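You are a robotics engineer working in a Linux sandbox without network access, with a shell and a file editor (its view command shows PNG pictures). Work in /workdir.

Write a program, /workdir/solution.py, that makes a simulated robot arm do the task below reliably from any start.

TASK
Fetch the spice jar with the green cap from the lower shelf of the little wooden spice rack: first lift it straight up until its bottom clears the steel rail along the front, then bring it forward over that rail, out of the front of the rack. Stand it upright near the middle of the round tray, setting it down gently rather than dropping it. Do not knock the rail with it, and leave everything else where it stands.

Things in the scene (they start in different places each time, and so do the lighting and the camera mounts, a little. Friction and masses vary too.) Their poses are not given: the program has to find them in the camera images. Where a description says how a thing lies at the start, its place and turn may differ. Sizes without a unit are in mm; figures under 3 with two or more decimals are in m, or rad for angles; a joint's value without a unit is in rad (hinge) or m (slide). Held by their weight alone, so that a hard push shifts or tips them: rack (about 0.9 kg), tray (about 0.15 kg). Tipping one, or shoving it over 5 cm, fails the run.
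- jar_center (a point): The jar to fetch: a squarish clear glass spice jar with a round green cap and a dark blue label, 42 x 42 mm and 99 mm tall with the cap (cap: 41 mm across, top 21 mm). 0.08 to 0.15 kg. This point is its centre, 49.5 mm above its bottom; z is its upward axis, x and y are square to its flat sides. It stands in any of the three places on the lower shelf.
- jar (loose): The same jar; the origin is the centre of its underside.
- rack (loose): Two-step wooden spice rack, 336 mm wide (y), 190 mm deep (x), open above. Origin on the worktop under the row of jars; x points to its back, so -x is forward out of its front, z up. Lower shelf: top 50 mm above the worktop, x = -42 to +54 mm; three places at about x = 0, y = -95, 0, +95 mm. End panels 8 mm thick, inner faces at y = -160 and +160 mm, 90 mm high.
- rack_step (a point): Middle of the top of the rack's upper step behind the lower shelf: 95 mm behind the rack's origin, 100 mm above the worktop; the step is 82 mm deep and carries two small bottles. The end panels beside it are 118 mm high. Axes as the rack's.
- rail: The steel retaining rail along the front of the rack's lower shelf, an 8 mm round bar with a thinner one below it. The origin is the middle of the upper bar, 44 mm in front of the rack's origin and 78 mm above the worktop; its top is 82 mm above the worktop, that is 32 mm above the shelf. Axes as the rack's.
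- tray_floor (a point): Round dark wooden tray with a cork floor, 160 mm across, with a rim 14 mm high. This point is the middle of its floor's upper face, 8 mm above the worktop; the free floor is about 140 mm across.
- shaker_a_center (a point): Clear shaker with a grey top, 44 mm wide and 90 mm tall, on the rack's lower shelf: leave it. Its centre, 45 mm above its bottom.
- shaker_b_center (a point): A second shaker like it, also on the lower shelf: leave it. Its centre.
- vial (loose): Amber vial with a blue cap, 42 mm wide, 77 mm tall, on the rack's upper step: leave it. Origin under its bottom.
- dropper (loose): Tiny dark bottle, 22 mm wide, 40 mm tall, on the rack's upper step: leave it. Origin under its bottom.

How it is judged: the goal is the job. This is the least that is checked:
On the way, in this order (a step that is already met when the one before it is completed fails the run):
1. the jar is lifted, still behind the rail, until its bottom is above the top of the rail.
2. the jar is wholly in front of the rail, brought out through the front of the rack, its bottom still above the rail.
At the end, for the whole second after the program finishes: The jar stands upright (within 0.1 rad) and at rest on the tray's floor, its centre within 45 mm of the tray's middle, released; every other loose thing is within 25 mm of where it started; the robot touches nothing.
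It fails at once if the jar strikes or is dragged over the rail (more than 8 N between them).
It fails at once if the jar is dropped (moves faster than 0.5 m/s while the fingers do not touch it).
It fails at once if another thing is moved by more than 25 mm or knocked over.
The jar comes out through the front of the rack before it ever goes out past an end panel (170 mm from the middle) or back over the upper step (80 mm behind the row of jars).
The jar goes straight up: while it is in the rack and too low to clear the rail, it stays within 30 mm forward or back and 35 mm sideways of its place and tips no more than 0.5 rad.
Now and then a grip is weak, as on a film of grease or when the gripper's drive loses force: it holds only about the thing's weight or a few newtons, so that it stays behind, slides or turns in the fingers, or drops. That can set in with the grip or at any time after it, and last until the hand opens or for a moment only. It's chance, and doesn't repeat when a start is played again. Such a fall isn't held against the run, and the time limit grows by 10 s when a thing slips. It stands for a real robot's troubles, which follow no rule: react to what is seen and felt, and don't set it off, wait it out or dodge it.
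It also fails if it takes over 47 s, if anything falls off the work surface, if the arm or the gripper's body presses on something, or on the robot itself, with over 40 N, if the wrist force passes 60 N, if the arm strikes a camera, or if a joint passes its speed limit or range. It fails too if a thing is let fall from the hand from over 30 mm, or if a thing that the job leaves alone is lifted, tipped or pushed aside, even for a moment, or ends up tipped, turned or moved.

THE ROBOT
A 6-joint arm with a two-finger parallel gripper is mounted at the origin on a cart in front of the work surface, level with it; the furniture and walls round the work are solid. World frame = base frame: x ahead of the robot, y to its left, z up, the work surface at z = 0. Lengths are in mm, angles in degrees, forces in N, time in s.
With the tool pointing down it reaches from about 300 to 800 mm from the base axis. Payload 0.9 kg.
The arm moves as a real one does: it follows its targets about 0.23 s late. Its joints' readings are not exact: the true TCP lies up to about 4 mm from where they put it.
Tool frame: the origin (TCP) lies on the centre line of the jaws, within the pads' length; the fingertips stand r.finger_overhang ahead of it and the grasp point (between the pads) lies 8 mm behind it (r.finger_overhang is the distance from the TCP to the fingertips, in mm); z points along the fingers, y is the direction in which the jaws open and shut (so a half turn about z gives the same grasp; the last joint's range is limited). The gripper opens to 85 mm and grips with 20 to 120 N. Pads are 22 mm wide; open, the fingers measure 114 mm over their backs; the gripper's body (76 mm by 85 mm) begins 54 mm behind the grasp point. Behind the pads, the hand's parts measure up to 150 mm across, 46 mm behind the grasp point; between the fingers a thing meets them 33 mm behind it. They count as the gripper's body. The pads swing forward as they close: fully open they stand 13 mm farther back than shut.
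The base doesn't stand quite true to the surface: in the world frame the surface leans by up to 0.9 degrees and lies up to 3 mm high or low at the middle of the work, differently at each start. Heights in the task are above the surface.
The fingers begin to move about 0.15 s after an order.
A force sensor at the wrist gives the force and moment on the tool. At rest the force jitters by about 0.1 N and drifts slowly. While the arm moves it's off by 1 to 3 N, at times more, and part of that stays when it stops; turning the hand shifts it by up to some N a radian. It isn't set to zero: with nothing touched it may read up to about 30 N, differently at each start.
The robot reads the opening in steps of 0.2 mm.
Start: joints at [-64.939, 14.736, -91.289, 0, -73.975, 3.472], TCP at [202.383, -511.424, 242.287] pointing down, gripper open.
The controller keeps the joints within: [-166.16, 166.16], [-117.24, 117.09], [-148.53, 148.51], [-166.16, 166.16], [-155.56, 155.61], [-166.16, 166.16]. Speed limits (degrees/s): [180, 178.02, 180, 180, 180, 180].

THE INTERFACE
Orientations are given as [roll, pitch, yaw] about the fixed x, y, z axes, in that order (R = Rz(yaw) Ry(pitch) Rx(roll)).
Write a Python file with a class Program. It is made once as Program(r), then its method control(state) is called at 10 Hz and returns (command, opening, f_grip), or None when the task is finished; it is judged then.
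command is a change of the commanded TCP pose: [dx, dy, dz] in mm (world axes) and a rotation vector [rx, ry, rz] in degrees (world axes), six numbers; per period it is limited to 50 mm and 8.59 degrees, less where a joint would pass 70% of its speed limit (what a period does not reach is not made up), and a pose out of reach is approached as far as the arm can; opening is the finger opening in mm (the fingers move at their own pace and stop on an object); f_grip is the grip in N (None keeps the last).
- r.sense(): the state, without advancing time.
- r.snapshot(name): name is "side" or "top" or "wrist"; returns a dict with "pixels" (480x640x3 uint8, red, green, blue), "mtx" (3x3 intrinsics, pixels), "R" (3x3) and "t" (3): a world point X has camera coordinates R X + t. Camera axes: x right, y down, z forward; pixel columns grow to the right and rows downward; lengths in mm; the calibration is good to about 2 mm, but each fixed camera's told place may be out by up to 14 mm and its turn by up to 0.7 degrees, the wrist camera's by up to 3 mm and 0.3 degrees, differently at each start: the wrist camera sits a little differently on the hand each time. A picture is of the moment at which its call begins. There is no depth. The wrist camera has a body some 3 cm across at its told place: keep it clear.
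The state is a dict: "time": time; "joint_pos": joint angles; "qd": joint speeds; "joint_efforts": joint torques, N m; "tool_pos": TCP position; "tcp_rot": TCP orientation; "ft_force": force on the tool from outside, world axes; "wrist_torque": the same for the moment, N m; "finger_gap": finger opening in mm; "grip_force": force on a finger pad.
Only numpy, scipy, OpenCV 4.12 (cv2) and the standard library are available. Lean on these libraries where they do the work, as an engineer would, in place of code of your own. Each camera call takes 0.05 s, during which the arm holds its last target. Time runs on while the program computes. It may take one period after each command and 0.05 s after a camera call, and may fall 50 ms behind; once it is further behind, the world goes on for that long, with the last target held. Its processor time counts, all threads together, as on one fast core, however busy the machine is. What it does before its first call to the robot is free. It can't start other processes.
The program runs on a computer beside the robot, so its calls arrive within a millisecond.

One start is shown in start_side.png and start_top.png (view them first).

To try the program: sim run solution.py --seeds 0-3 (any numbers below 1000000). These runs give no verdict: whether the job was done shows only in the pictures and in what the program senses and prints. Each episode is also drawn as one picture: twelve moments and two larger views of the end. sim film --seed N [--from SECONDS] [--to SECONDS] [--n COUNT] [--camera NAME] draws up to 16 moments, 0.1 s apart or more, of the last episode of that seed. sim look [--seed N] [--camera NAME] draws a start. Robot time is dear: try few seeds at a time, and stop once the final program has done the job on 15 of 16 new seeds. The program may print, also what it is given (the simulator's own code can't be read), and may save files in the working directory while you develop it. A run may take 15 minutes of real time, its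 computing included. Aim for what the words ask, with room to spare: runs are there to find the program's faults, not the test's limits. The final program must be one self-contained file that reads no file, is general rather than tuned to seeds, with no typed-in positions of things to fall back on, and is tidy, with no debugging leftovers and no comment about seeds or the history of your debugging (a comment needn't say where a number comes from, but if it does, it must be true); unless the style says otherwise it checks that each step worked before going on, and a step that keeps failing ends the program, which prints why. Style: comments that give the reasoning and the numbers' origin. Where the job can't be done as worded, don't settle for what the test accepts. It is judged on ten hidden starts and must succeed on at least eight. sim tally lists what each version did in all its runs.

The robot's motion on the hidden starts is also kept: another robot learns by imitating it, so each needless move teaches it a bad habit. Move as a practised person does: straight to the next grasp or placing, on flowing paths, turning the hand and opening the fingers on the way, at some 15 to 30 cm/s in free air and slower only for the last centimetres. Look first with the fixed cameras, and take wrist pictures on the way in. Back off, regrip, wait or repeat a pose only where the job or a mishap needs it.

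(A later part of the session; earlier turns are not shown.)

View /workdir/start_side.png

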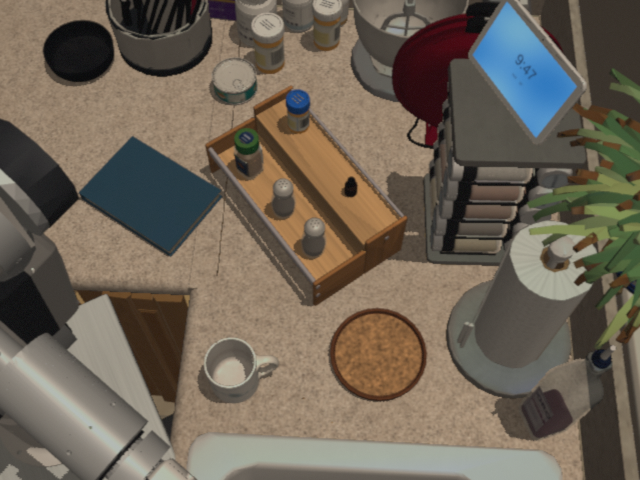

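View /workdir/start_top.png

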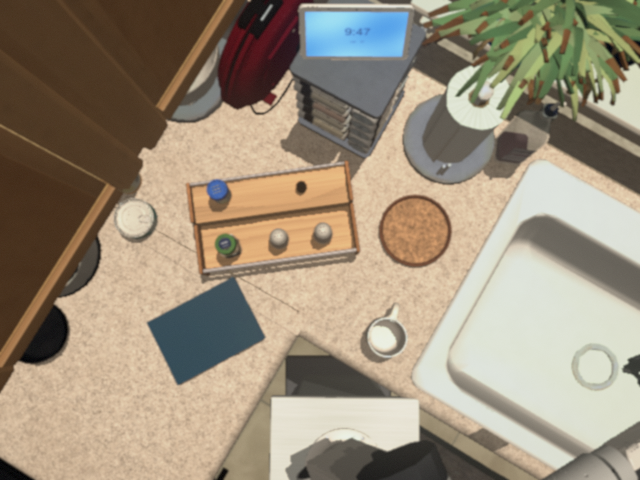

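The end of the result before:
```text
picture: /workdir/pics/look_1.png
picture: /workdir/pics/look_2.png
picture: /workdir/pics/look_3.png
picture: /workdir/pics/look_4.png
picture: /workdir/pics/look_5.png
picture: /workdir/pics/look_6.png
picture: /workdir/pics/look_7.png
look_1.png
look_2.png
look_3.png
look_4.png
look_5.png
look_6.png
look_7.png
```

```bash
cd /workdir; python3 -c "
import cv2
for i in range(1,8): print(cv2.imread(f'pics/look_{i}.png').shape)"
```

View /workdir/pics/look_1.png

View /workdir/pics/look_7.png

```text
(480, 640, 3)
(480, 640, 3)
(480, 640, 3)
(480, 640, 3)
(480, 640, 3)
(480, 640, 3)
(480, 640, 3)
```

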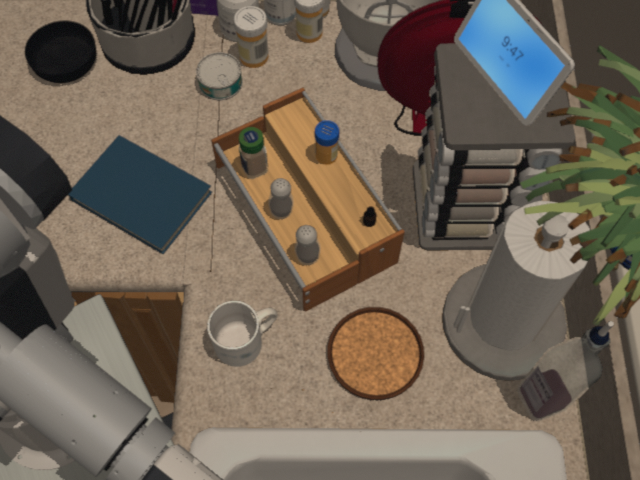

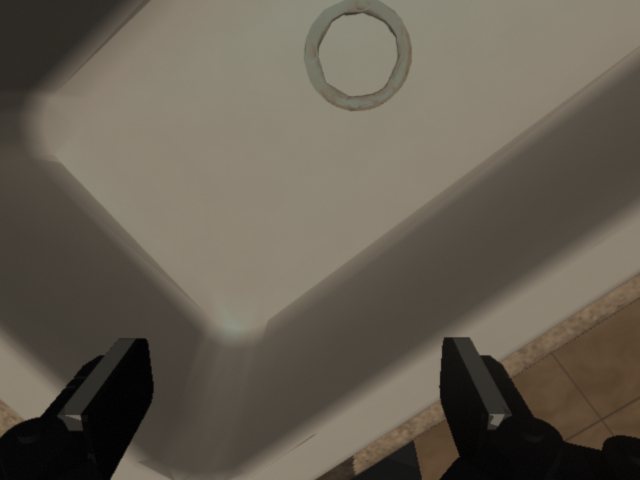

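```bash
cd /workdir; mkdir -p data; cat > grab.py <<'E'
import pickle, time, numpy as np
class Program:
    def __init__(s, r):
        s.r=r
        d={n:r.snapshot(n) for n in ("side","top","wrist")}
        d['state']=r.sense()
        print(d['state'], r.finger_overhang, [a for a in dir(r) if not a.startswith('_')])
        for n in ("side","top","wrist"):
            c=d[n]; print(n, np.round(c['mtx'],1).tolist(), np.round(-np.array(c['R']).T@c['t'],1), np.round(c['R'],3).tolist())
        pickle.dump(d,open(f'/workdir/data/start_{time.time():.2f}.pkl','wb'))
    def control(s, st): return None
E
time sim run grab.py --seeds 0-11; ls data
```

```text
seed 0: ran (1.45 s)
  peaks (forces smoothed over 0.04 s; joint_speed as a share of its limit): {'wrist_N': 0.02, 'joint_speed': 0.0}
  printed:
    {'time': 0.15, 'joint_pos': array([-6.49389380e+01,  1.47625085e+01, -9.13277860e+01,  3.74542557e-03,
           -7.39746308e+01,  3.47217712e+00]), 'qd': array([-0.02192555,  0.00092161,  0.04443638,  0.03192342, -0.04336241,
            0.02975597]), 'joint_efforts': array([-3.97342261e-02, -2.69387542e+01,  1.29052801e+01, -5.84270819e-01,
            2.02635066e-02, -2.31580360e-02]), 'tool_pos': array([ 202.27418145, -511.14502734,  241.7367842 ]), 'tcp_rot': array([ 1.79999660e+02,  6.50240738e-02, -6.84121513e+01]), 'ft_force': array([  3.44950222,   6.50754123, -10.83928274]), 'wrist_torque': array([ 0.21142483, -0.02036948,  0.062094  ]), 'grip_force': 0.0, 'finger_gap': 85.41} 11.0 ['PlanningError', 'finger_overhang', 'sense', 'snapshot']
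    side [[804.9, 0.0, 313.1], [0.0, 804.9, 245.7], [0.0, 0.0, 1.0]] [ 188.  -521.3 1232.3] [[0.857, -0.515, -0.025], [-0.462, -0.746, -0.481], [0.229, 0.423, -0.876]]
    top [[644.7, 0.0, 320.8], [0.0, 644.7, 232.6], [0.0, 0.0, 1.0]] [ 383.6   49.5 1400. ] [[-0.003, -1.0, -0.007], [-0.995, 0.004, -0.102], [0.102, 0.007, -0.995]]
    wrist [[500.6, 0.0, 327.3], [0.0, 500.6, 238.7], [0.0, 0.0, 1.0]] [ 224.9 -588.1  373.4] [[-0.93, -0.369, -0.001], [-0.35, 0.883, 0.313], [-0.115, 0.291, -0.95]]
seed 1: ran (1.45 s)
  peaks (forces smoothed over 0.04 s; joint_speed as a share of its limit): {'wrist_N': 0.02, 'joint_speed': 0.0}
  printed:
    {'time': 0.15, 'joint_pos': array([-6.49393555e+01,  1.47626678e+01, -9.13278557e+01,  4.05693289e-03,
           -7.39746248e+01,  3.47216443e+00]), 'qd': array([-0.0510075 ,  0.11288969, -0.062609  ,  0.02820062, -0.02802693,
           -0.10604118]), 'joint_efforts': array([ 2.09014212e-01, -2.05707528e+01,  1.28946379e+01, -6.11514892e-01,
            1.50771693e-02, -1.20371193e-03]), 'tool_pos': array([ 202.27159277, -511.1452687 ,  241.73447815]), 'tcp_rot': array([ 1.79999945e+02,  6.52648013e-02, -6.84126422e+01]), 'ft_force': array([ 0.95187399, -6.29537353, -2.77666095]), 'wrist_torque': array([ 0.02235825, -0.00312481,  0.01387479]), 'grip_force': 0.0, 'finger_gap': 85.41} 11.0 ['PlanningError', 'finger_overhang', 'sense', 'snapshot']
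    side [[804.9, 0.0, 313.1], [0.0, 804.9, 245.7], [0.0, 0.0, 1.0]] [ 221.2 -505.7 1262.3] [[0.868, -0.495, -0.018], [-0.451, -0.775, -0.442], [0.206, 0.392, -0.897]]
    top [[644.7, 0.0, 320.8], [0.0, 644.7, 232.6], [0.0, 0.0, 1.0]] [ 390.4   54.6 1387.7] [[-0.019, -1.0, 0.001], [-0.998, 0.019, -0.066], [0.066, -0.002, -0.998]]
    wrist [[500.6, 0.0, 327.3], [0.0, 500.6, 238.7], [0.0, 0.0, 1.0]] [ 224.9 -588.1  373.4] [[-0.93, -0.369, -0.001], [-0.35, 0.883, 0.313], [-0.115, 0.291, -0.95]]
seed 2: ran (1.45 s)
  peaks (forces smoothed over 0.04 s; joint_speed as a share of its limit): {'wrist_N': 0.07, 'joint_speed': 0.0}
  printed:
    {'time': 0.15, 'joint_pos': array([-6.49385042e+01,  1.47626642e+01, -9.13267076e+01,  3.77979387e-03,
           -7.39749703e+01,  3.47176136e+00]), 'qd': array([-0.07125568,  0.05711362,  0.07823291, -0.04053359,  0.09508239,
           -0.01636632]), 'joint_efforts': array([-1.79332828e-01, -2.04242139e+01,  1.74155165e+01, -5.94247159e-01,
           -1.89185344e-02, -2.23973153e-02]), 'tool_pos': array([ 202.280814  , -511.14900041,  241.74363081]), 'tcp_rot': array([ 1.79999729e+02,  6.44439044e-02, -6.84113112e+01]), 'ft_force': array([-0.29226262, -2.28579785, -9.31089123]), 'wrist_torque': array([ 0.05801464, -0.12869826,  0.03406543]), 'grip_force': 0.0, 'finger_gap': 85.41} 11.0 ['PlanningError', 'finger_overhang', 'sense', 'snapshot']
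    side [[804.9, 0.0, 313.1], [0.0, 804.9, 245.7], [0.0, 0.0, 1.0]] [ 209.5 -519.9 1247.7] [[0.872, -0.489, -0.009], [-0.428, -0.752, -0.501], [0.238, 0.441, -0.865]]
    top [[644.7, 0.0, 320.8], [0.0, 644.7, 232.6], [0.0, 0.0, 1.0]] [ 362.7   27.3 1423.1] [[-0.031, -0.999, -0.018], [-0.994, 0.032, -0.105], [0.105, 0.015, -0.994]]
    wrist [[500.6, 0.0, 327.3], [0.0, 500.6, 238.7], [0.0, 0.0, 1.0]] [ 224.9 -588.1  373.4] [[-0.93, -0.369, -0.001], [-0.35, 0.883, 0.313], [-0.115, 0.291, -0.95]]
seed 3: ran (1.45 s)
  peaks (forces smoothed over 0.04 s; joint_speed as a share of its limit): {'wrist_N': 0.02, 'joint_speed': 0.0}
  printed:
    {'time': 0.15, 'joint_pos': array([-6.49386877e+01,  1.47630402e+01, -9.13276676e+01,  4.09189569e-03,
           -7.39742594e+01,  3.47214254e+00]), 'qd': array([-0.05425571, -0.04497025,  0.05262619,  0.03717035,  0.0078295 ,
           -0.02256569]), 'joint_efforts': array([-2.95687313e-01, -2.06850287e+01,  1.28189765e+01, -5.59356724e-01,
            1.95202771e-02,  3.76827789e-02]), 'tool_pos': array([ 202.27901851, -511.14563916,  241.73234154]), 'tcp_rot': array([ 1.79999990e+02,  6.50860635e-02, -6.84119621e+01]), 'ft_force': array([3.09823726, 0.05759147, 0.45094532]), 'wrist_torque': array([ 0.00127593, -0.033512  ,  0.0192118 ]), 'grip_force': 0.0, 'finger_gap': 85.41} 11.0 ['PlanningError', 'finger_overhang', 'sense', 'snapshot']
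    side [[804.9, 0.0, 313.1], [0.0, 804.9, 245.7], [0.0, 0.0, 1.0]] [ 168.5 -511.2 1243.4] [[0.879, -0.476, 0.032], [-0.402, -0.775, -0.487], [0.256, 0.416, -0.873]]
    top [[644.7, 0.0, 320.8], [0.0, 644.7, 232.6], [0.0, 0.0, 1.0]] [ 359.7   36.1 1413. ] [[-0.012, -1.0, -0.004], [-0.995, 0.012, -0.1], [0.1, 0.002, -0.995]]
    wrist [[500.6, 0.0, 327.3], [0.0, 500.6, 238.7], [0.0, 0.0, 1.0]] [ 224.9 -588.1  373.4] [[-0.93, -0.369, -0.001], [-0.35, 0.883, 0.313], [-0.115, 0.291, -0.95]]
seed 4: ran (1.45 s)
  peaks (forces smoothed over 0.04 s; joint_speed as a share of its limit): {'wrist_N': 0.07, 'joint_speed': 0.0}
  printed:
    {'time': 0.15, 'joint_pos': array([-6.49391920e+01,  1.47628692e+01, -9.13269561e+01,  3.76158933e-03,
           -7.39745126e+01,  3.47195876e+00]), 'qd': array([ 0.01437252, -0.04019661, -0.08075664,  0.04854558,  0.01791567,
           -0.00927452]), 'joint_efforts': array([  0.19000025, -20.67496535,  17.33154699,  -0.58103352,
             0.04368908,  -0.0435161 ]), 'tool_pos': array([ 202.27477708, -511.15185449,  241.73975096]), 'tcp_rot': array([ 1.79999711e+02,  6.44388041e-02, -6.84121914e+01]), 'ft_force': array([-7.75389009, -0.75490449, -2.24131851]), 'wrist_torque': array([-0.04451528,  0.21386794,  0.05620191]), 'grip_force': 0.0, 'finger_gap': 85.41} 11.0 ['PlanningError', 'finger_overhang', 'sense', 'snapshot']
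    side [[804.9, 0.0, 313.1], [0.0, 804.9, 245.7], [0.0, 0.0, 1.0]] [ 205.3 -504.9 1266.3] [[0.867, -0.499, -0.003], [-0.443, -0.767, -0.464], [0.229, 0.403, -0.886]]
    top [[644.7, 0.0, 320.8], [0.0, 644.7, 232.6], [0.0, 0.0, 1.0]] [ 389.2   54.2 1383.5] [[-0.038, -0.999, 0.007], [-0.995, 0.037, -0.096], [0.095, -0.011, -0.995]]
    wrist [[500.6, 0.0, 327.3], [0.0, 500.6, 238.7], [0.0, 0.0, 1.0]] [ 224.9 -588.1  373.4] [[-0.93, -0.369, -0.001], [-0.35, 0.883, 0.313], [-0.115, 0.291, -0.95]]
seed 5: ran (1.45 s)
  peaks (forces smoothed over 0.04 s; joint_speed as a share of its limit): {'wrist_N': 0.04, 'joint_speed': 0.0}
  printed:
    {'time': 0.15, 'joint_pos': array([-6.49387553e+01,  1.47623189e+01, -9.13277323e+01,  4.03742850e-03,
           -7.39748579e+01,  3.47209741e+00]), 'qd': array([ 0.00152121,  0.06309789,  0.02486182,  0.0994681 , -0.03781359,
           -0.02952247]), 'joint_efforts': array([-1.42010847e-01, -2.68502061e+01,  1.29040072e+01, -5.64564400e-01,
            2.22815704e-02, -4.35433856e-02]), 'tool_pos': array([ 202.27681209, -511.14308941,  241.73879237]), 'tcp_rot': array([ 1.79999941e+02,  6.50249205e-02, -6.84119695e+01]), 'ft_force': array([ 1.34134204, -7.6470977 , -1.42948752]), 'wrist_torque': array([-0.51515495, -0.05542678, -0.21543304]), 'grip_force': 0.0, 'finger_gap': 85.41} 11.0 ['PlanningError', 'finger_overhang', 'sense', 'snapshot']
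    side [[804.9, 0.0, 313.1], [0.0, 804.9, 245.7], [0.0, 0.0, 1.0]] [ 212.4 -533.8 1240.6] [[0.891, -0.453, -0.017], [-0.401, -0.771, -0.495], [0.211, 0.448, -0.869]]
    top [[644.7, 0.0, 320.8], [0.0, 644.7, 232.6], [0.0, 0.0, 1.0]] [ 354.3   31.1 1411. ] [[-0.025, -1.0, -0.011], [-0.993, 0.026, -0.111], [0.111, 0.008, -0.994]]
    wrist [[500.6, 0.0, 327.3], [0.0, 500.6, 238.7], [0.0, 0.0, 1.0]] [ 224.9 -588.1  373.4] [[-0.93, -0.369, -0.001], [-0.35, 0.883, 0.313], [-0.115, 0.291, -0.95]]
seed 6: ran (1.45 s)
  peaks (forces smoothed over 0.04 s; joint_speed as a share of its limit): {'wrist_N': 0.07, 'joint_speed': 0.0}
  printed:
    {'time': 0.15, 'joint_pos': array([-6.49394112e+01,  1.47624544e+01, -9.13264993e+01,  3.76227728e-03,
           -7.39742800e+01,  3.47209330e+00]), 'qd': array([-0.01069983,  0.1395041 , -0.01404626,  0.01450706, -0.09219419,
           -0.01776509]), 'joint_efforts': array([ 1.41614173e-01, -2.03781960e+01,  1.73855326e+01, -5.82980330e-01,
            5.65931202e-03,  4.48165157e-02]), 'tool_pos': array([ 202.27485943, -511.15697807,  241.74726435]), 'tcp_rot': array([ 1.79999779e+02,  6.33366407e-02, -6.84125453e+01]), 'ft_force': array([-3.24507566,  8.66763167,  0.89110934]), 'wrist_torque': array([ 0.26356211,  0.12643961, -0.26231107]), 'grip_force': 0.0, 'finger_gap': 85.41} 11.0 ['PlanningError', 'finger_overhang', 'sense', 'snapshot']
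    side [[804.9, 0.0, 313.1], [0.0, 804.9, 245.7], [0.0, 0.0, 1.0]] [ 200.8 -511.8 1269. ] [[0.879, -0.477, -0.002], [-0.418, -0.768, -0.484], [0.23, 0.427, -0.875]]
    top [[644.7, 0.0, 320.8], [0.0, 644.7, 232.6], [0.0, 0.0, 1.0]] [ 373.4   28.8 1422.3] [[0.027, -1.0, -0.001], [-0.996, -0.027, -0.089], [0.089, 0.003, -0.996]]
    wrist [[500.6, 0.0, 327.3], [0.0, 500.6, 238.7], [0.0, 0.0, 1.0]] [ 224.9 -588.1  373.4] [[-0.93, -0.369, -0.001], [-0.35, 0.883, 0.313], [-0.115, 0.291, -0.95]]
seed 7: ran (1.45 s)
  peaks (forces smoothed over 0.04 s; joint_speed as a share of its limit): {'wrist_N': 0.06, 'joint_speed': 0.0}
  printed:
    {'time': 0.15, 'joint_pos': array([-6.49387581e+01,  1.47621778e+01, -9.13270594e+01,  4.24485613e-03,
           -7.39745387e+01,  3.47200981e+00]), 'qd': array([ 0.01840663, -0.06814071,  0.05757936,  0.03771746, -0.05894251,
           -0.04599115]), 'joint_efforts': array([-2.57795993e-01, -2.69386937e+01,  1.73490077e+01, -6.47648927e-01,
            2.59508916e-02, -3.60688532e-02]), 'tool_pos': array([ 202.2805485 , -511.14870558,  241.74520078]), 'tcp_rot': array([-1.79999791e+02,  6.39058460e-02, -6.84119419e+01]), 'ft_force': array([ 1.79787094, -6.08092702,  0.55943995]), 'wrist_torque': array([-0.13856101, -0.0438708 , -0.05048737]), 'grip_force': 0.0, 'finger_gap': 85.41} 11.0 ['PlanningError', 'finger_overhang', 'sense', 'snapshot']
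    side [[804.9, 0.0, 313.1], [0.0, 804.9, 245.7], [0.0, 0.0, 1.0]] [ 178.9 -540.5 1225.5] [[0.889, -0.459, 0.01], [-0.391, -0.77, -0.505], [0.239, 0.444, -0.863]]
    top [[644.7, 0.0, 320.8], [0.0, 644.7, 232.6], [0.0, 0.0, 1.0]] [ 362.7   41.3 1385.7] [[-0.012, -1.0, 0.014], [-0.995, 0.011, -0.099], [0.099, -0.015, -0.995]]
    wrist [[500.6, 0.0, 327.3], [0.0, 500.6, 238.7], [0.0, 0.0, 1.0]] [ 224.9 -588.1  373.4] [[-0.93, -0.369, -0.001], [-0.35, 0.883, 0.313], [-0.115, 0.291, -0.95]]
seed 8: ran (1.45 s)
  peaks (forces smoothed over 0.04 s; joint_speed as a share of its limit): {'wrist_N': 0.07, 'joint_speed': 0.0}
  printed:
    {'time': 0.15, 'joint_pos': array([-6.49392812e+01,  1.47626041e+01, -9.13268046e+01,  4.00815205e-03,
           -7.39745958e+01,  3.47198606e+00]), 'qd': array([ 0.12111714, -0.04929647,  0.00945322,  0.01471288,  0.14402065,
            0.13932387]), 'joint_efforts': array([ 1.08466937e-01, -2.71467867e+01,  1.73042782e+01, -5.28867825e-01,
           -4.63083093e-02,  2.25797725e-02]), 'tool_pos': array([ 202.2754213 , -511.15234871,  241.74327628]), 'tcp_rot': array([ 1.79999968e+02,  6.41202959e-02, -6.84123759e+01]), 'ft_force': array([-0.24555231,  0.13771227,  5.44797175]), 'wrist_torque': array([ 9.42877395e-02, -2.77277584e-02, -9.91037392e-05]), 'grip_force': 0.0, 'finger_gap': 85.41} 11.0 ['PlanningError', 'finger_overhang', 'sense', 'snapshot']
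    side [[804.9, 0.0, 313.1], [0.0, 804.9, 245.7], [0.0, 0.0, 1.0]] [ 220.5 -505.7 1258.8] [[0.859, -0.512, -0.012], [-0.46, -0.762, -0.456], [0.224, 0.397, -0.89]]
    top [[644.7, 0.0, 320.8], [0.0, 644.7, 232.6], [0.0, 0.0, 1.0]] [ 360.    53.7 1412.1] [[-0.031, -0.999, 0.014], [-0.993, 0.03, -0.111], [0.111, -0.017, -0.994]]
    wrist [[500.6, 0.0, 327.3], [0.0, 500.6, 238.7], [0.0, 0.0, 1.0]] [ 224.9 -588.1  373.4] [[-0.93, -0.369, -0.001], [-0.35, 0.883, 0.313], [-0.115, 0.291, -0.95]]
seed 9: ran (1.45 s)
  peaks (forces smoothed over 0.04 s; joint_speed as a share of its limit): {'wrist_N': 0.01, 'joint_speed': 0.0}
  printed:
    {'time': 0.15, 'joint_pos': array([-6.49394387e+01,  1.47630330e+01, -9.13273636e+01,  3.94786781e-03,
           -7.39744404e+01,  3.47208177e+00]), 'qd': array([-0.09228953, -0.00300769,  0.01634871, -0.00299061, -0.10823432,
           -0.04887343]), 'joint_efforts': array([ 1.78872510e-01, -2.06846470e+01,  1.28637021e+01, -5.65764022e-01,
           -8.99030715e-03, -3.16520597e-03]), 'tool_pos': array([ 202.27224189, -511.14982011,  241.73487845]), 'tcp_rot': array([ 1.79999860e+02,  6.49478399e-02, -6.84126126e+01]), 'ft_force': array([-3.37905889, -2.22023224, -4.74265421]), 'wrist_torque': array([-0.06003761,  0.01338431,  0.04358819]), 'grip_force': 0.0, 'finger_gap': 85.41} 11.0 ['PlanningError', 'finger_overhang', 'sense', 'snapshot']
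    side [[804.9, 0.0, 313.1], [0.0, 804.9, 245.7], [0.0, 0.0, 1.0]] [ 217.5 -521.5 1243.7] [[0.892, -0.453, -0.006], [-0.398, -0.777, -0.487], [0.216, 0.437, -0.873]]
    top [[644.7, 0.0, 320.8], [0.0, 644.7, 232.6], [0.0, 0.0, 1.0]] [ 370.9   56.5 1414.8] [[0.007, -1.0, -0.006], [-0.994, -0.006, -0.107], [0.106, 0.007, -0.994]]
    wrist [[500.6, 0.0, 327.3], [0.0, 500.6, 238.7], [0.0, 0.0, 1.0]] [ 224.9 -588.1  373.4] [[-0.93, -0.369, -0.001], [-0.35, 0.883, 0.313], [-0.115, 0.291, -0.95]]
seed 10: ran (1.45 s)
  peaks (forces smoothed over 0.04 s; joint_speed as a share of its limit): {'wrist_N': 0.06, 'joint_speed': 0.0}
  printed:
    {'time': 0.15, 'joint_pos': array([-6.49391320e+01,  1.47623538e+01, -9.13267710e+01,  3.90315329e-03,
           -7.39748197e+01,  3.47212732e+00]), 'qd': array([-0.00153507, -0.08970411,  0.05256884,  0.01805014,  0.03476601,
           -0.06447457]), 'joint_efforts': array([  0.14251205, -26.86122337,  17.37998162,  -0.5533043 ,
             0.06595544,   0.03414105]), 'tool_pos': array([ 202.2759556 , -511.15135343,  241.74601528]), 'tcp_rot': array([ 1.79999871e+02,  6.40543908e-02, -6.84123390e+01]), 'ft_force': array([ 2.22790853, 11.37339176,  6.57153277]), 'wrist_torque': array([-0.15379403,  0.26341027, -0.40464234]), 'grip_force': 0.0, 'finger_gap': 85.41} 11.0 ['PlanningError', 'finger_overhang', 'sense', 'snapshot']
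    side [[804.9, 0.0, 313.1], [0.0, 804.9, 245.7], [0.0, 0.0, 1.0]] [ 214.3 -490.9 1240.9] [[0.892, -0.453, -0.005], [-0.4, -0.782, -0.477], [0.212, 0.428, -0.879]]
    top [[644.7, 0.0, 320.8], [0.0, 644.7, 232.6], [0.0, 0.0, 1.0]] [ 381.6   32.7 1421.2] [[-0.031, -1.0, 0.0], [-0.996, 0.031, -0.086], [0.086, -0.003, -0.996]]
    wrist [[500.6, 0.0, 327.3], [0.0, 500.6, 238.7], [0.0, 0.0, 1.0]] [ 224.9 -588.1  373.4] [[-0.93, -0.369, -0.001], [-0.35, 0.883, 0.313], [-0.115, 0.291, -0.95]]
seed 11: ran (1.45 s)
  peaks (forces smoothed over 0.04 s; joint_speed as a share of its limit): {'wrist_N': 0.07, 'joint_speed': 0.0}
  printed:
    {'time': 0.15, 'joint_pos': array([-6.49390391e+01,  1.47628218e+01, -9.13266626e+01,  3.85923345e-03,
           -7.39740907e+01,  3.47225039e+00]), 'qd': array([ 0.00110342, -0.01511504,  0.02769651, -0.00776135, -0.03956947,
            0.00074264]), 'joint_efforts': array([-1.86264376e-03, -2.73972247e+01,  1.72479566e+01, -5.93192122e-01,
           -5.50405768e-02,  1.60243734e-02]), 'tool_pos': array([ 202.27843142, -511.15506373,  241.74240385]), 'tcp_rot': array([ 1.79999851e+02,  6.36830086e-02, -6.84123570e+01]), 'ft_force': array([-5.09994566,  3.30459125, -4.03520159]), 'wrist_torque': array([ 0.02248411, -0.00608525, -0.0081221 ]), 'grip_force': 0.0, 'finger_gap': 85.41} 11.0 ['PlanningError', 'finger_overhang', 'sense', 'snapshot']
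    side [[804.9, 0.0, 313.1], [0.0, 804.9, 245.7], [0.0, 0.0, 1.0]] [ 188.5 -508.3 1246.2] [[0.889, -0.458, 0.016], [-0.391, -0.776, -0.496], [0.24, 0.434, -0.868]]
    top [[644.7, 0.0, 320.8], [0.0, 644.7, 232.6], [0.0, 0.0, 1.0]] [ 342.4   54.5 1383.9] [[0.012, -1.0, 0.006], [-0.992, -0.012, -0.124], [0.124, -0.004, -0.992]]
    wrist [[500.6, 0.0, 327.3], [0.0, 500.6, 238.7], [0.0, 0.0, 1.0]] [ 224.9 -588.1  373.4] [[-0.93, -0.369, -0.001], [-0.35, 0.883, 0.313], [-0.115, 0.291, -0.95]]
12 run
start_1799223778.56.pkl
start_1799223778.77.pkl
start_1799223778.83.pkl
start_1799223780.38.pkl
start_1799223782.13.pkl
start_1799223782.46.pkl
start_1799223782.60.pkl
start_1799223786.34.pkl
start_1799223787.80.pkl
start_1799223787.99.pkl
start_1799223788.47.pkl
start_1799223791.05.pkl

real	0m16.093s
user	0m0.022s
sys	0m0.009s
```

```bash
cd /workdir; cat > mont.py <<'E'
import pickle,glob,cv2,numpy as np
D=[pickle.load(open(f,'rb')) for f in sorted(glob.glob('data/start_*.pkl'))]
for n,(x0,x1,y0,y1) in (('top',(120,500,110,400)),('side',(130,510,50,440))):
    ims=[cv2.resize(d[n]['pixels'][y0:y1,x0:x1,::-1],None,fx=1.25,fy=1.25,interpolation=cv2.INTER_CUBIC) for d in D]
    cv2.imwrite(f'm_{n}.png',np.vstack([np.hstack(ims[i:i+4]) for i in range(0,12,4)]))
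E
python3 mont.py
```

View /workdir/m_top.png

View /workdir/m_side.png

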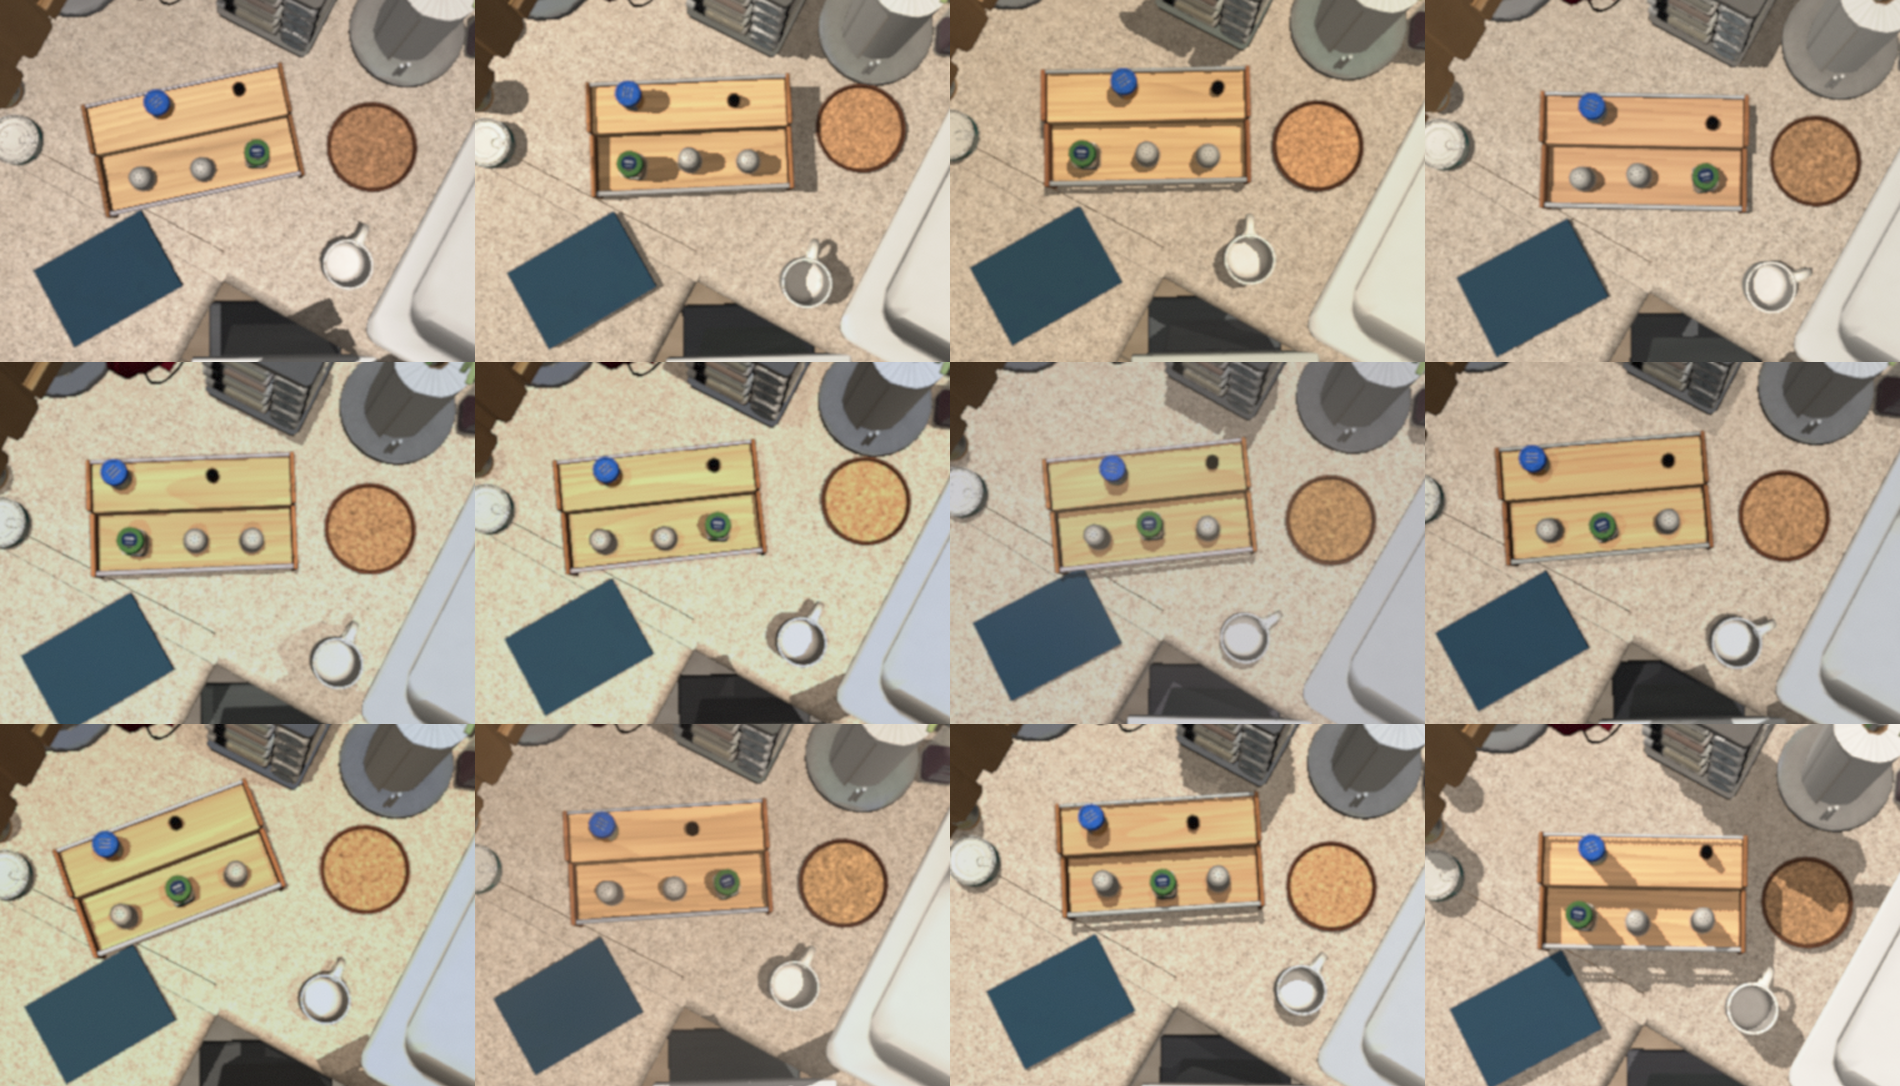

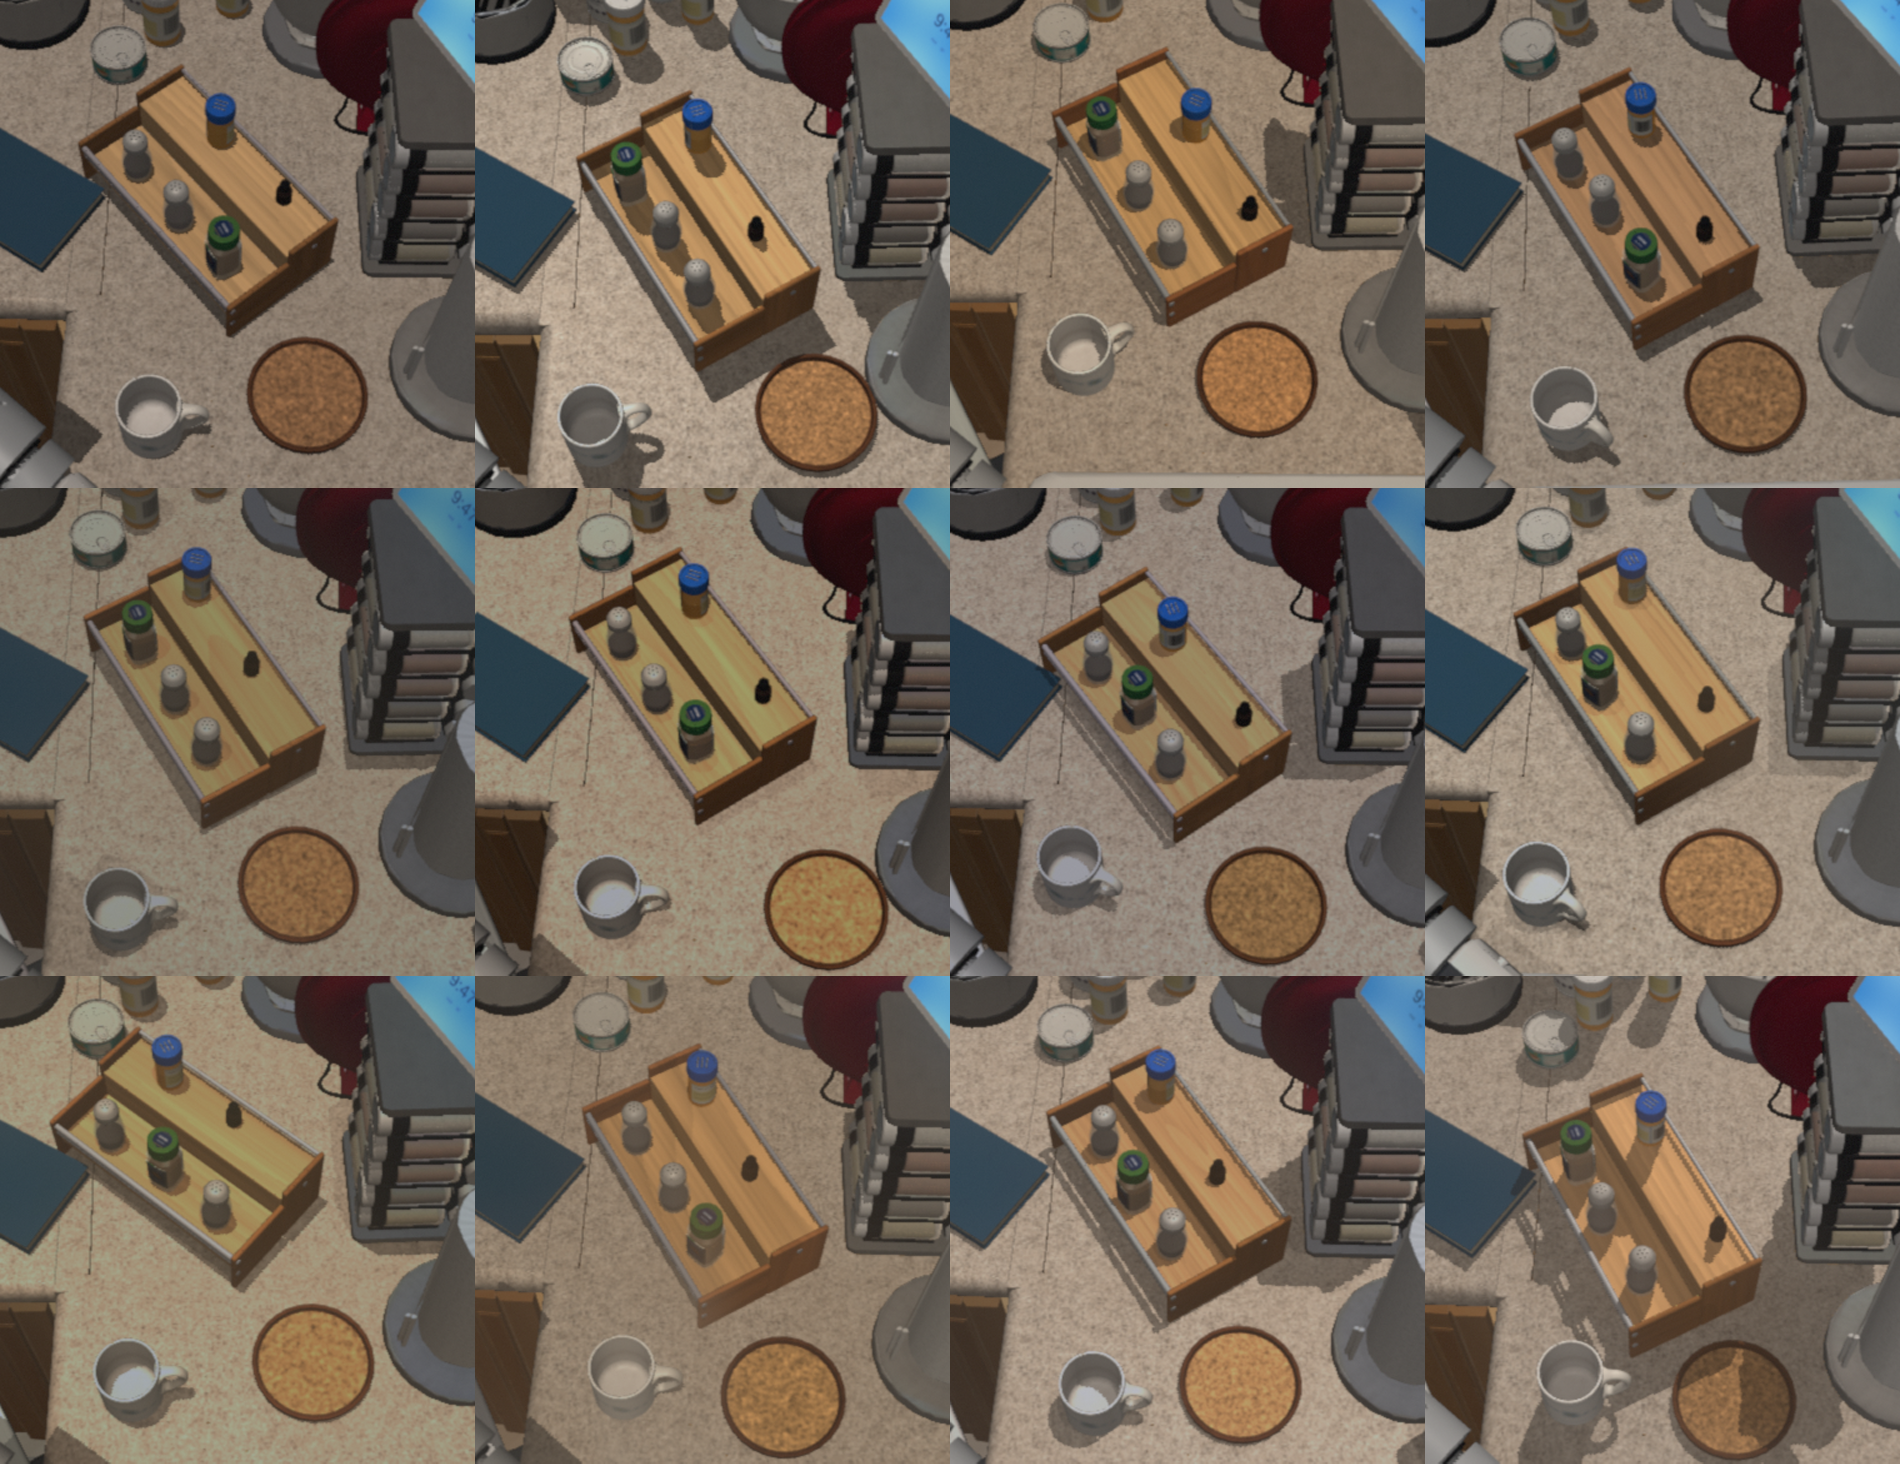

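```bash
cd /workdir; cat > rect.py <<'E'
import pickle,glob,cv2,numpy as np
D=[pickle.load(open(f,'rb')) for f in sorted(glob.glob('data/start_*.pkl'))]
def rect(c,z,x0=150,x1=950,y0=-450,y1=450,s=1.0):
    P=c['mtx']@np.c_[c['R'],c['t']]
    A=np.array([[0,-s,x1],[-s,0,y1],[0,0,z],[0,0,1]])
    im=cv2.warpPerspective(c['pixels'][...,::-1],P@A,(int((y1-y0)/s),int((x1-x0)/s)),flags=cv2.INTER_CUBIC|cv2.WARP_INVERSE_MAP)
    for x in range(200,x1,100): cv2.line(im,(0,int((x1-x)/s)),(2000,int((x1-x)/s)),(255,255,0),1); cv2.putText(im,str(x),(0,int((x1-x)/s)),0,.5,(0,0,255),1)
    for y in range(-400,y1,100): cv2.line(im,(int((y1-y)/s),0),(int((y1-y)/s),2000),(255,255,0),1); cv2.putText(im,str(y),(int((y1-y)/s),15),0,.5,(0,0,255),1)
    return im
if __name__=='__main__':
    d=D[1]
    cv2.imwrite('a.png',np.hstack([rect(d['top'],0),rect(d['side'],0)]))
E
python3 rect.py
```

View /workdir/a.png

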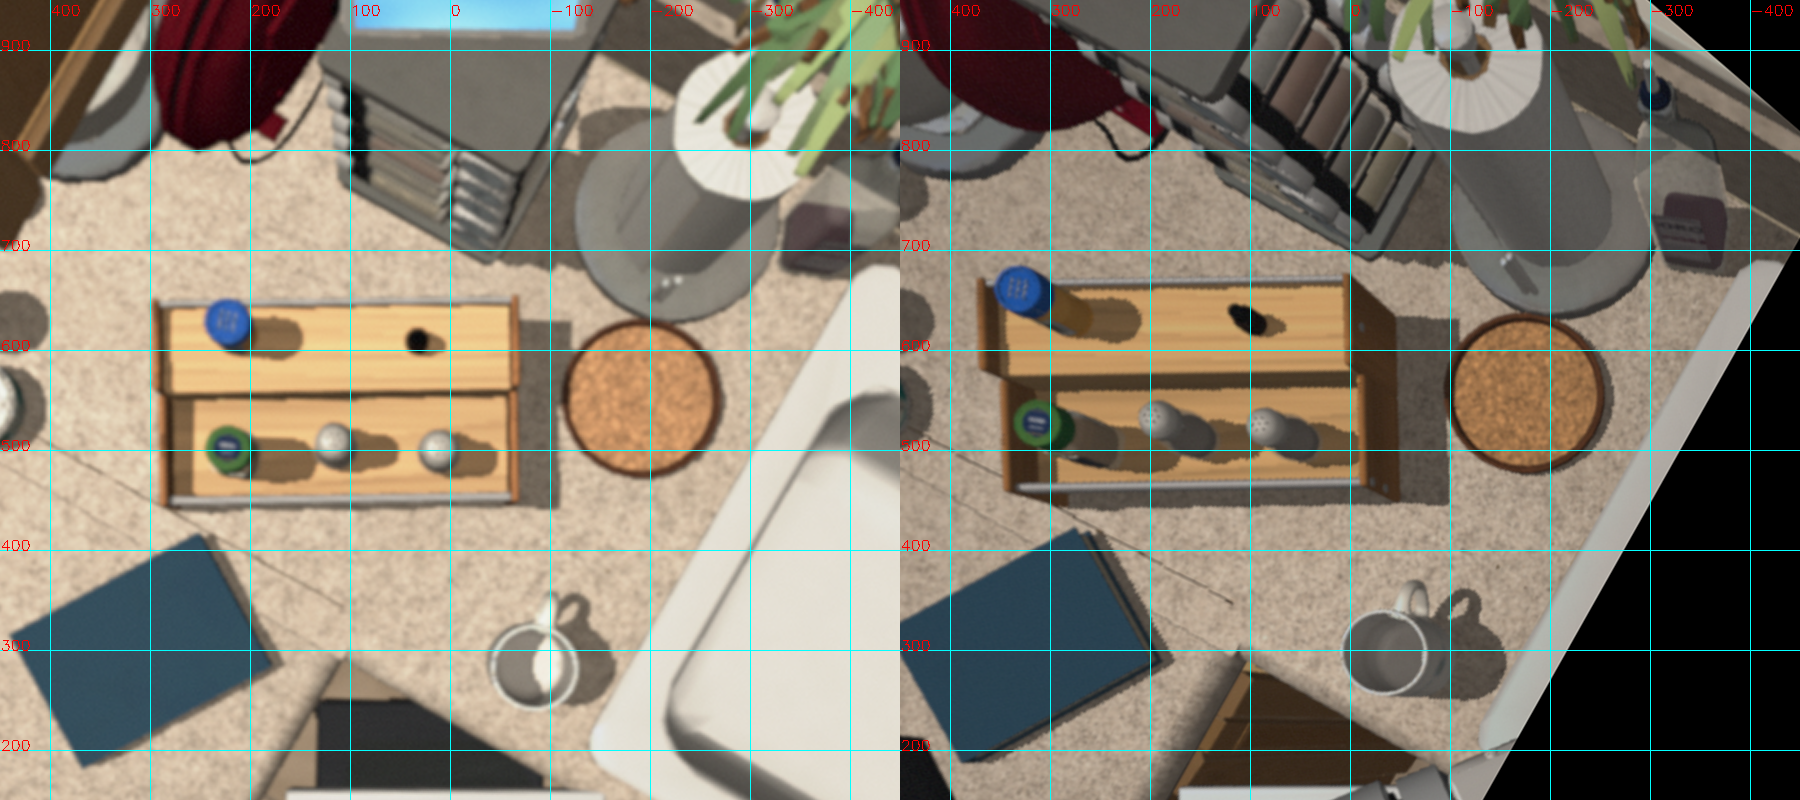

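```bash
cd /workdir; cat > per.py <<'E'
import cv2, numpy as np
from scipy import ndimage, optimize
cv2.setNumThreads(1)
def project(cam, pts):
    p=(np.asarray(pts,float)@cam["R"].T+cam["t"])@cam["mtx"].T
    return p[...,:2]/p[...,2:]
def plan_view(cam, centre, half, z, step):
    n=int(2*half/step)+1
    A=np.array([[step,0,centre[0]-half],[0,step,centre[1]-half],[0,0,z],[0,0,1]])
    H=cam["mtx"]@np.c_[cam["R"],cam["t"]]@A
    im=cv2.warpPerspective(cam["pixels"],H,(n,n),flags=cv2.INTER_LINEAR|cv2.WARP_INVERSE_MAP,borderMode=cv2.BORDER_REPLICATE)
    return im.astype(np.float32)
def ring(r0,r1,size,step):
    a=np.arange(-int(size/step),int(size/step)+1)*step
    r=np.hypot(*np.meshgrid(a,a)); k=((r>=r0)&(r<=r1)).astype(np.float32)
    return k/k.sum()
def greenness(im):
    l=np.log(im+12)
    return l[...,1]-np.maximum(l[...,0],l[...,2])
def find_cap(cam,z,centre=(500,0),half=330,step=2):
    g=greenness(plan_view(cam,centre,half,z,step))
    s=cv2.filter2D(g,-1,ring(12,19,40,step)-ring(26,38,40,step))
    _,v,_,loc=cv2.minMaxLoc(s)
    return np.array(centre)-half+step*np.array(loc),v
def find_tray(cam,centre=(500,0),half=330,step=2):
    l=np.log(plan_view(cam,centre,half,12,step)+12)
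    g=l[...,1]
    rim=cv2.filter2D(g,-1,ring(73,78,90,step))
    s=np.minimum(cv2.filter2D(g,-1,ring(62,68,90,step)),cv2.filter2D(g,-1,ring(83,88,90,step)))-rim
    _,v,_,loc=cv2.minMaxLoc(s)
    s2=s.copy(); cv2.circle(s2,loc,15,0,-1)
    return np.array(centre)-half+step*np.array(loc),v,s2.max()
EDGES=[((-44,-160,80),(-44,160,80)),((54,-160,100),(54,160,100)),((138,-160,110),(138,160,110))]+[e for s in(-1,1) for e in (((-44,s*164,90),(54,s*164,90)),((54,s*164,118),(138,s*164,118)))]
def find_rack(cam,jar):
    pts=np.vstack([np.linspace(a,b,int(np.linalg.norm(np.subtract(a,b))/12)) for a,b in EDGES])
    l=np.log(cam["pixels"].astype(np.float32)+12)
    # bar-like line response
    d=cv2.GaussianBlur(l,(0,0),1.2)-cv2.GaussianBlur(l,(0,0),3.5)
    e=cv2.GaussianBlur(np.minimum(np.linalg.norm(d,axis=2),.25),(0,0),1.2)
    def score(P):
        c,s=np.cos(P[:,2:]),np.sin(P[:,2:])
        x=pts[:,0]-P[:,:1]; y=pts[:,1]-P[:,1:2]
        W=np.stack([jar[0]+c*x-s*y,jar[1]+s*x+c*y,np.broadcast_to(pts[:,2],x.shape)],-1)
        uv=project(cam,W).astype(np.float32)
        return cv2.remap(e,uv,None,cv2.INTER_LINEAR).mean(1)
    grid=lambda *a:np.stack(np.meshgrid(*a),-1).reshape(-1,3)
    o=np.arange(-10,11,5)
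    P=grid(o,np.add.outer([-95,0,95],o).ravel(),np.radians(np.arange(-50,51,2)))
    S=score(P); p=P[S.argmax()]
    far=(abs(P[:,1]-p[1])>40)|(abs(P[:,2]-p[2])>.15); second=S[far].max()
    P=p+grid(np.arange(-4,5),np.arange(-4,5),np.radians(np.arange(-2,2.1,.5)))
    S=score(P); p=P[S.argmax()]
    return p,S.max(),second,pts
if __name__=='__main__':
    import pickle,glob,time
    out=[]
    for f in sorted(glob.glob('data/start_*.pkl')):
        d=pickle.load(open(f,'rb')); t=time.process_time()
        a,v=find_cap(d['top'],149); b,w=find_cap(d['side'],149)
        tr=find_tray(d['top']); ts=find_tray(d['side'])
        p,s,s2,pts=find_rack(d['top'],a)
        print(a,round(v,2),b-a,round(w,2),'tray',tr[0],ts[0]-tr[0],np.round([tr[1],tr[2],ts[1],ts[2]],2),'rack',p[:2],np.degrees(p[2]).round(1),round(s,3),round(s2,3),round(time.process_time()-t,2))
        im=cv2.resize(d['top']['pixels'][...,::-1],None,fx=2,fy=2)
        c,s=np.cos(p[2]),np.sin(p[2]); q=pts-[p[0],p[1],0]; W=q@np.array([[c,s,0],[-s,c,0],[0,0,1]])+[*a,0]
        for u in project(d['top'],W): cv2.circle(im,tuple((u*2+.5).round().astype(int)),1,(255,0,0),-1)
        out.append(im[260:620,320:780])
    cv2.imwrite('a.png',np.vstack([np.hstack(out[i:i+4]) for i in range(0,12,4)]))
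E
python3 per.py
```

View /workdir/a.png

```text
[490  30] 0.46 [4 2] 0.46 tray [ 510 -170] [4 4] [0.52 0.24 0.62 0.2 ] rack [  1. -96.] 11.5 0.158 0.114 0.1
[488 202] 0.47 [ 2 10] 0.5 tray [ 550 -188] [4 8] [0.71 0.2  0.77 0.18] rack [ 4. 99.] 1.0 0.188 0.137 0.07
[476 236] 0.48 [ 10 -30] 0.52 tray [ 490 -148] [  8 -30] [0.69 0.18 0.77 0.14] rack [ 6. 91.] 0.0 0.184 0.139 0.07
[476  12] 0.51 [-18   2] 0.49 tray [ 512 -180] [-18   2] [0.56 0.16 0.68 0.18] rack [  5. -94.] -1.0 0.16 0.119 0.07
[476 228] 0.43 [ 2 -6] 0.4 tray [ 490 -162] [  6 -10] [0.49 0.19 0.51 0.14] rack [ 8. 89.] 0.0 0.176 0.119 0.07
[812 276] 0.39 [-14  54] 0.44 tray [ 532 -202] [0 2] [0.68 0.21 0.87 0.21] rack [-13. 109.] -22.5 0.145 0.137 0.07
[472 116] 0.33 [14 16] 0.45 tray [ 498 -194] [10 16] [0.44 0.12 0.69 0.19] rack [14.  2.] 7.5 0.153 0.108 0.07
[472 138] 0.45 [-8 10] 0.4 tray [ 496 -164] [-10   6] [0.6  0.17 0.66 0.15] rack [0. 5.] 4.0 0.162 0.125 0.07
[810 276] 0.4 [-324 -140] 0.34 tray [ 526 -170] [ -4 -12] [0.66 0.18 0.59 0.15] rack [-14. 103.] -20.5 0.143 0.139 0.07
[484  28] 0.4 [-2 16] 0.23 tray [ 488 -176] [-4 12] [0.64 0.13 0.58 0.14] rack [  3. -93.] 2.0 0.139 0.11 0.07
[500 126] 0.48 [-26   2] 0.41 tray [ 508 -160] [-26   6] [0.79 0.18 0.67 0.14] rack [ 2. -7.] 4.0 0.193 0.152 0.07
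[438 198] 0.49 [392 -40] 0.47 tray [ 474 -176] [26  4] [0.53 0.19 0.4  0.15] rack [ 5. 90.] -0.5 0.158 0.118 0.07
```

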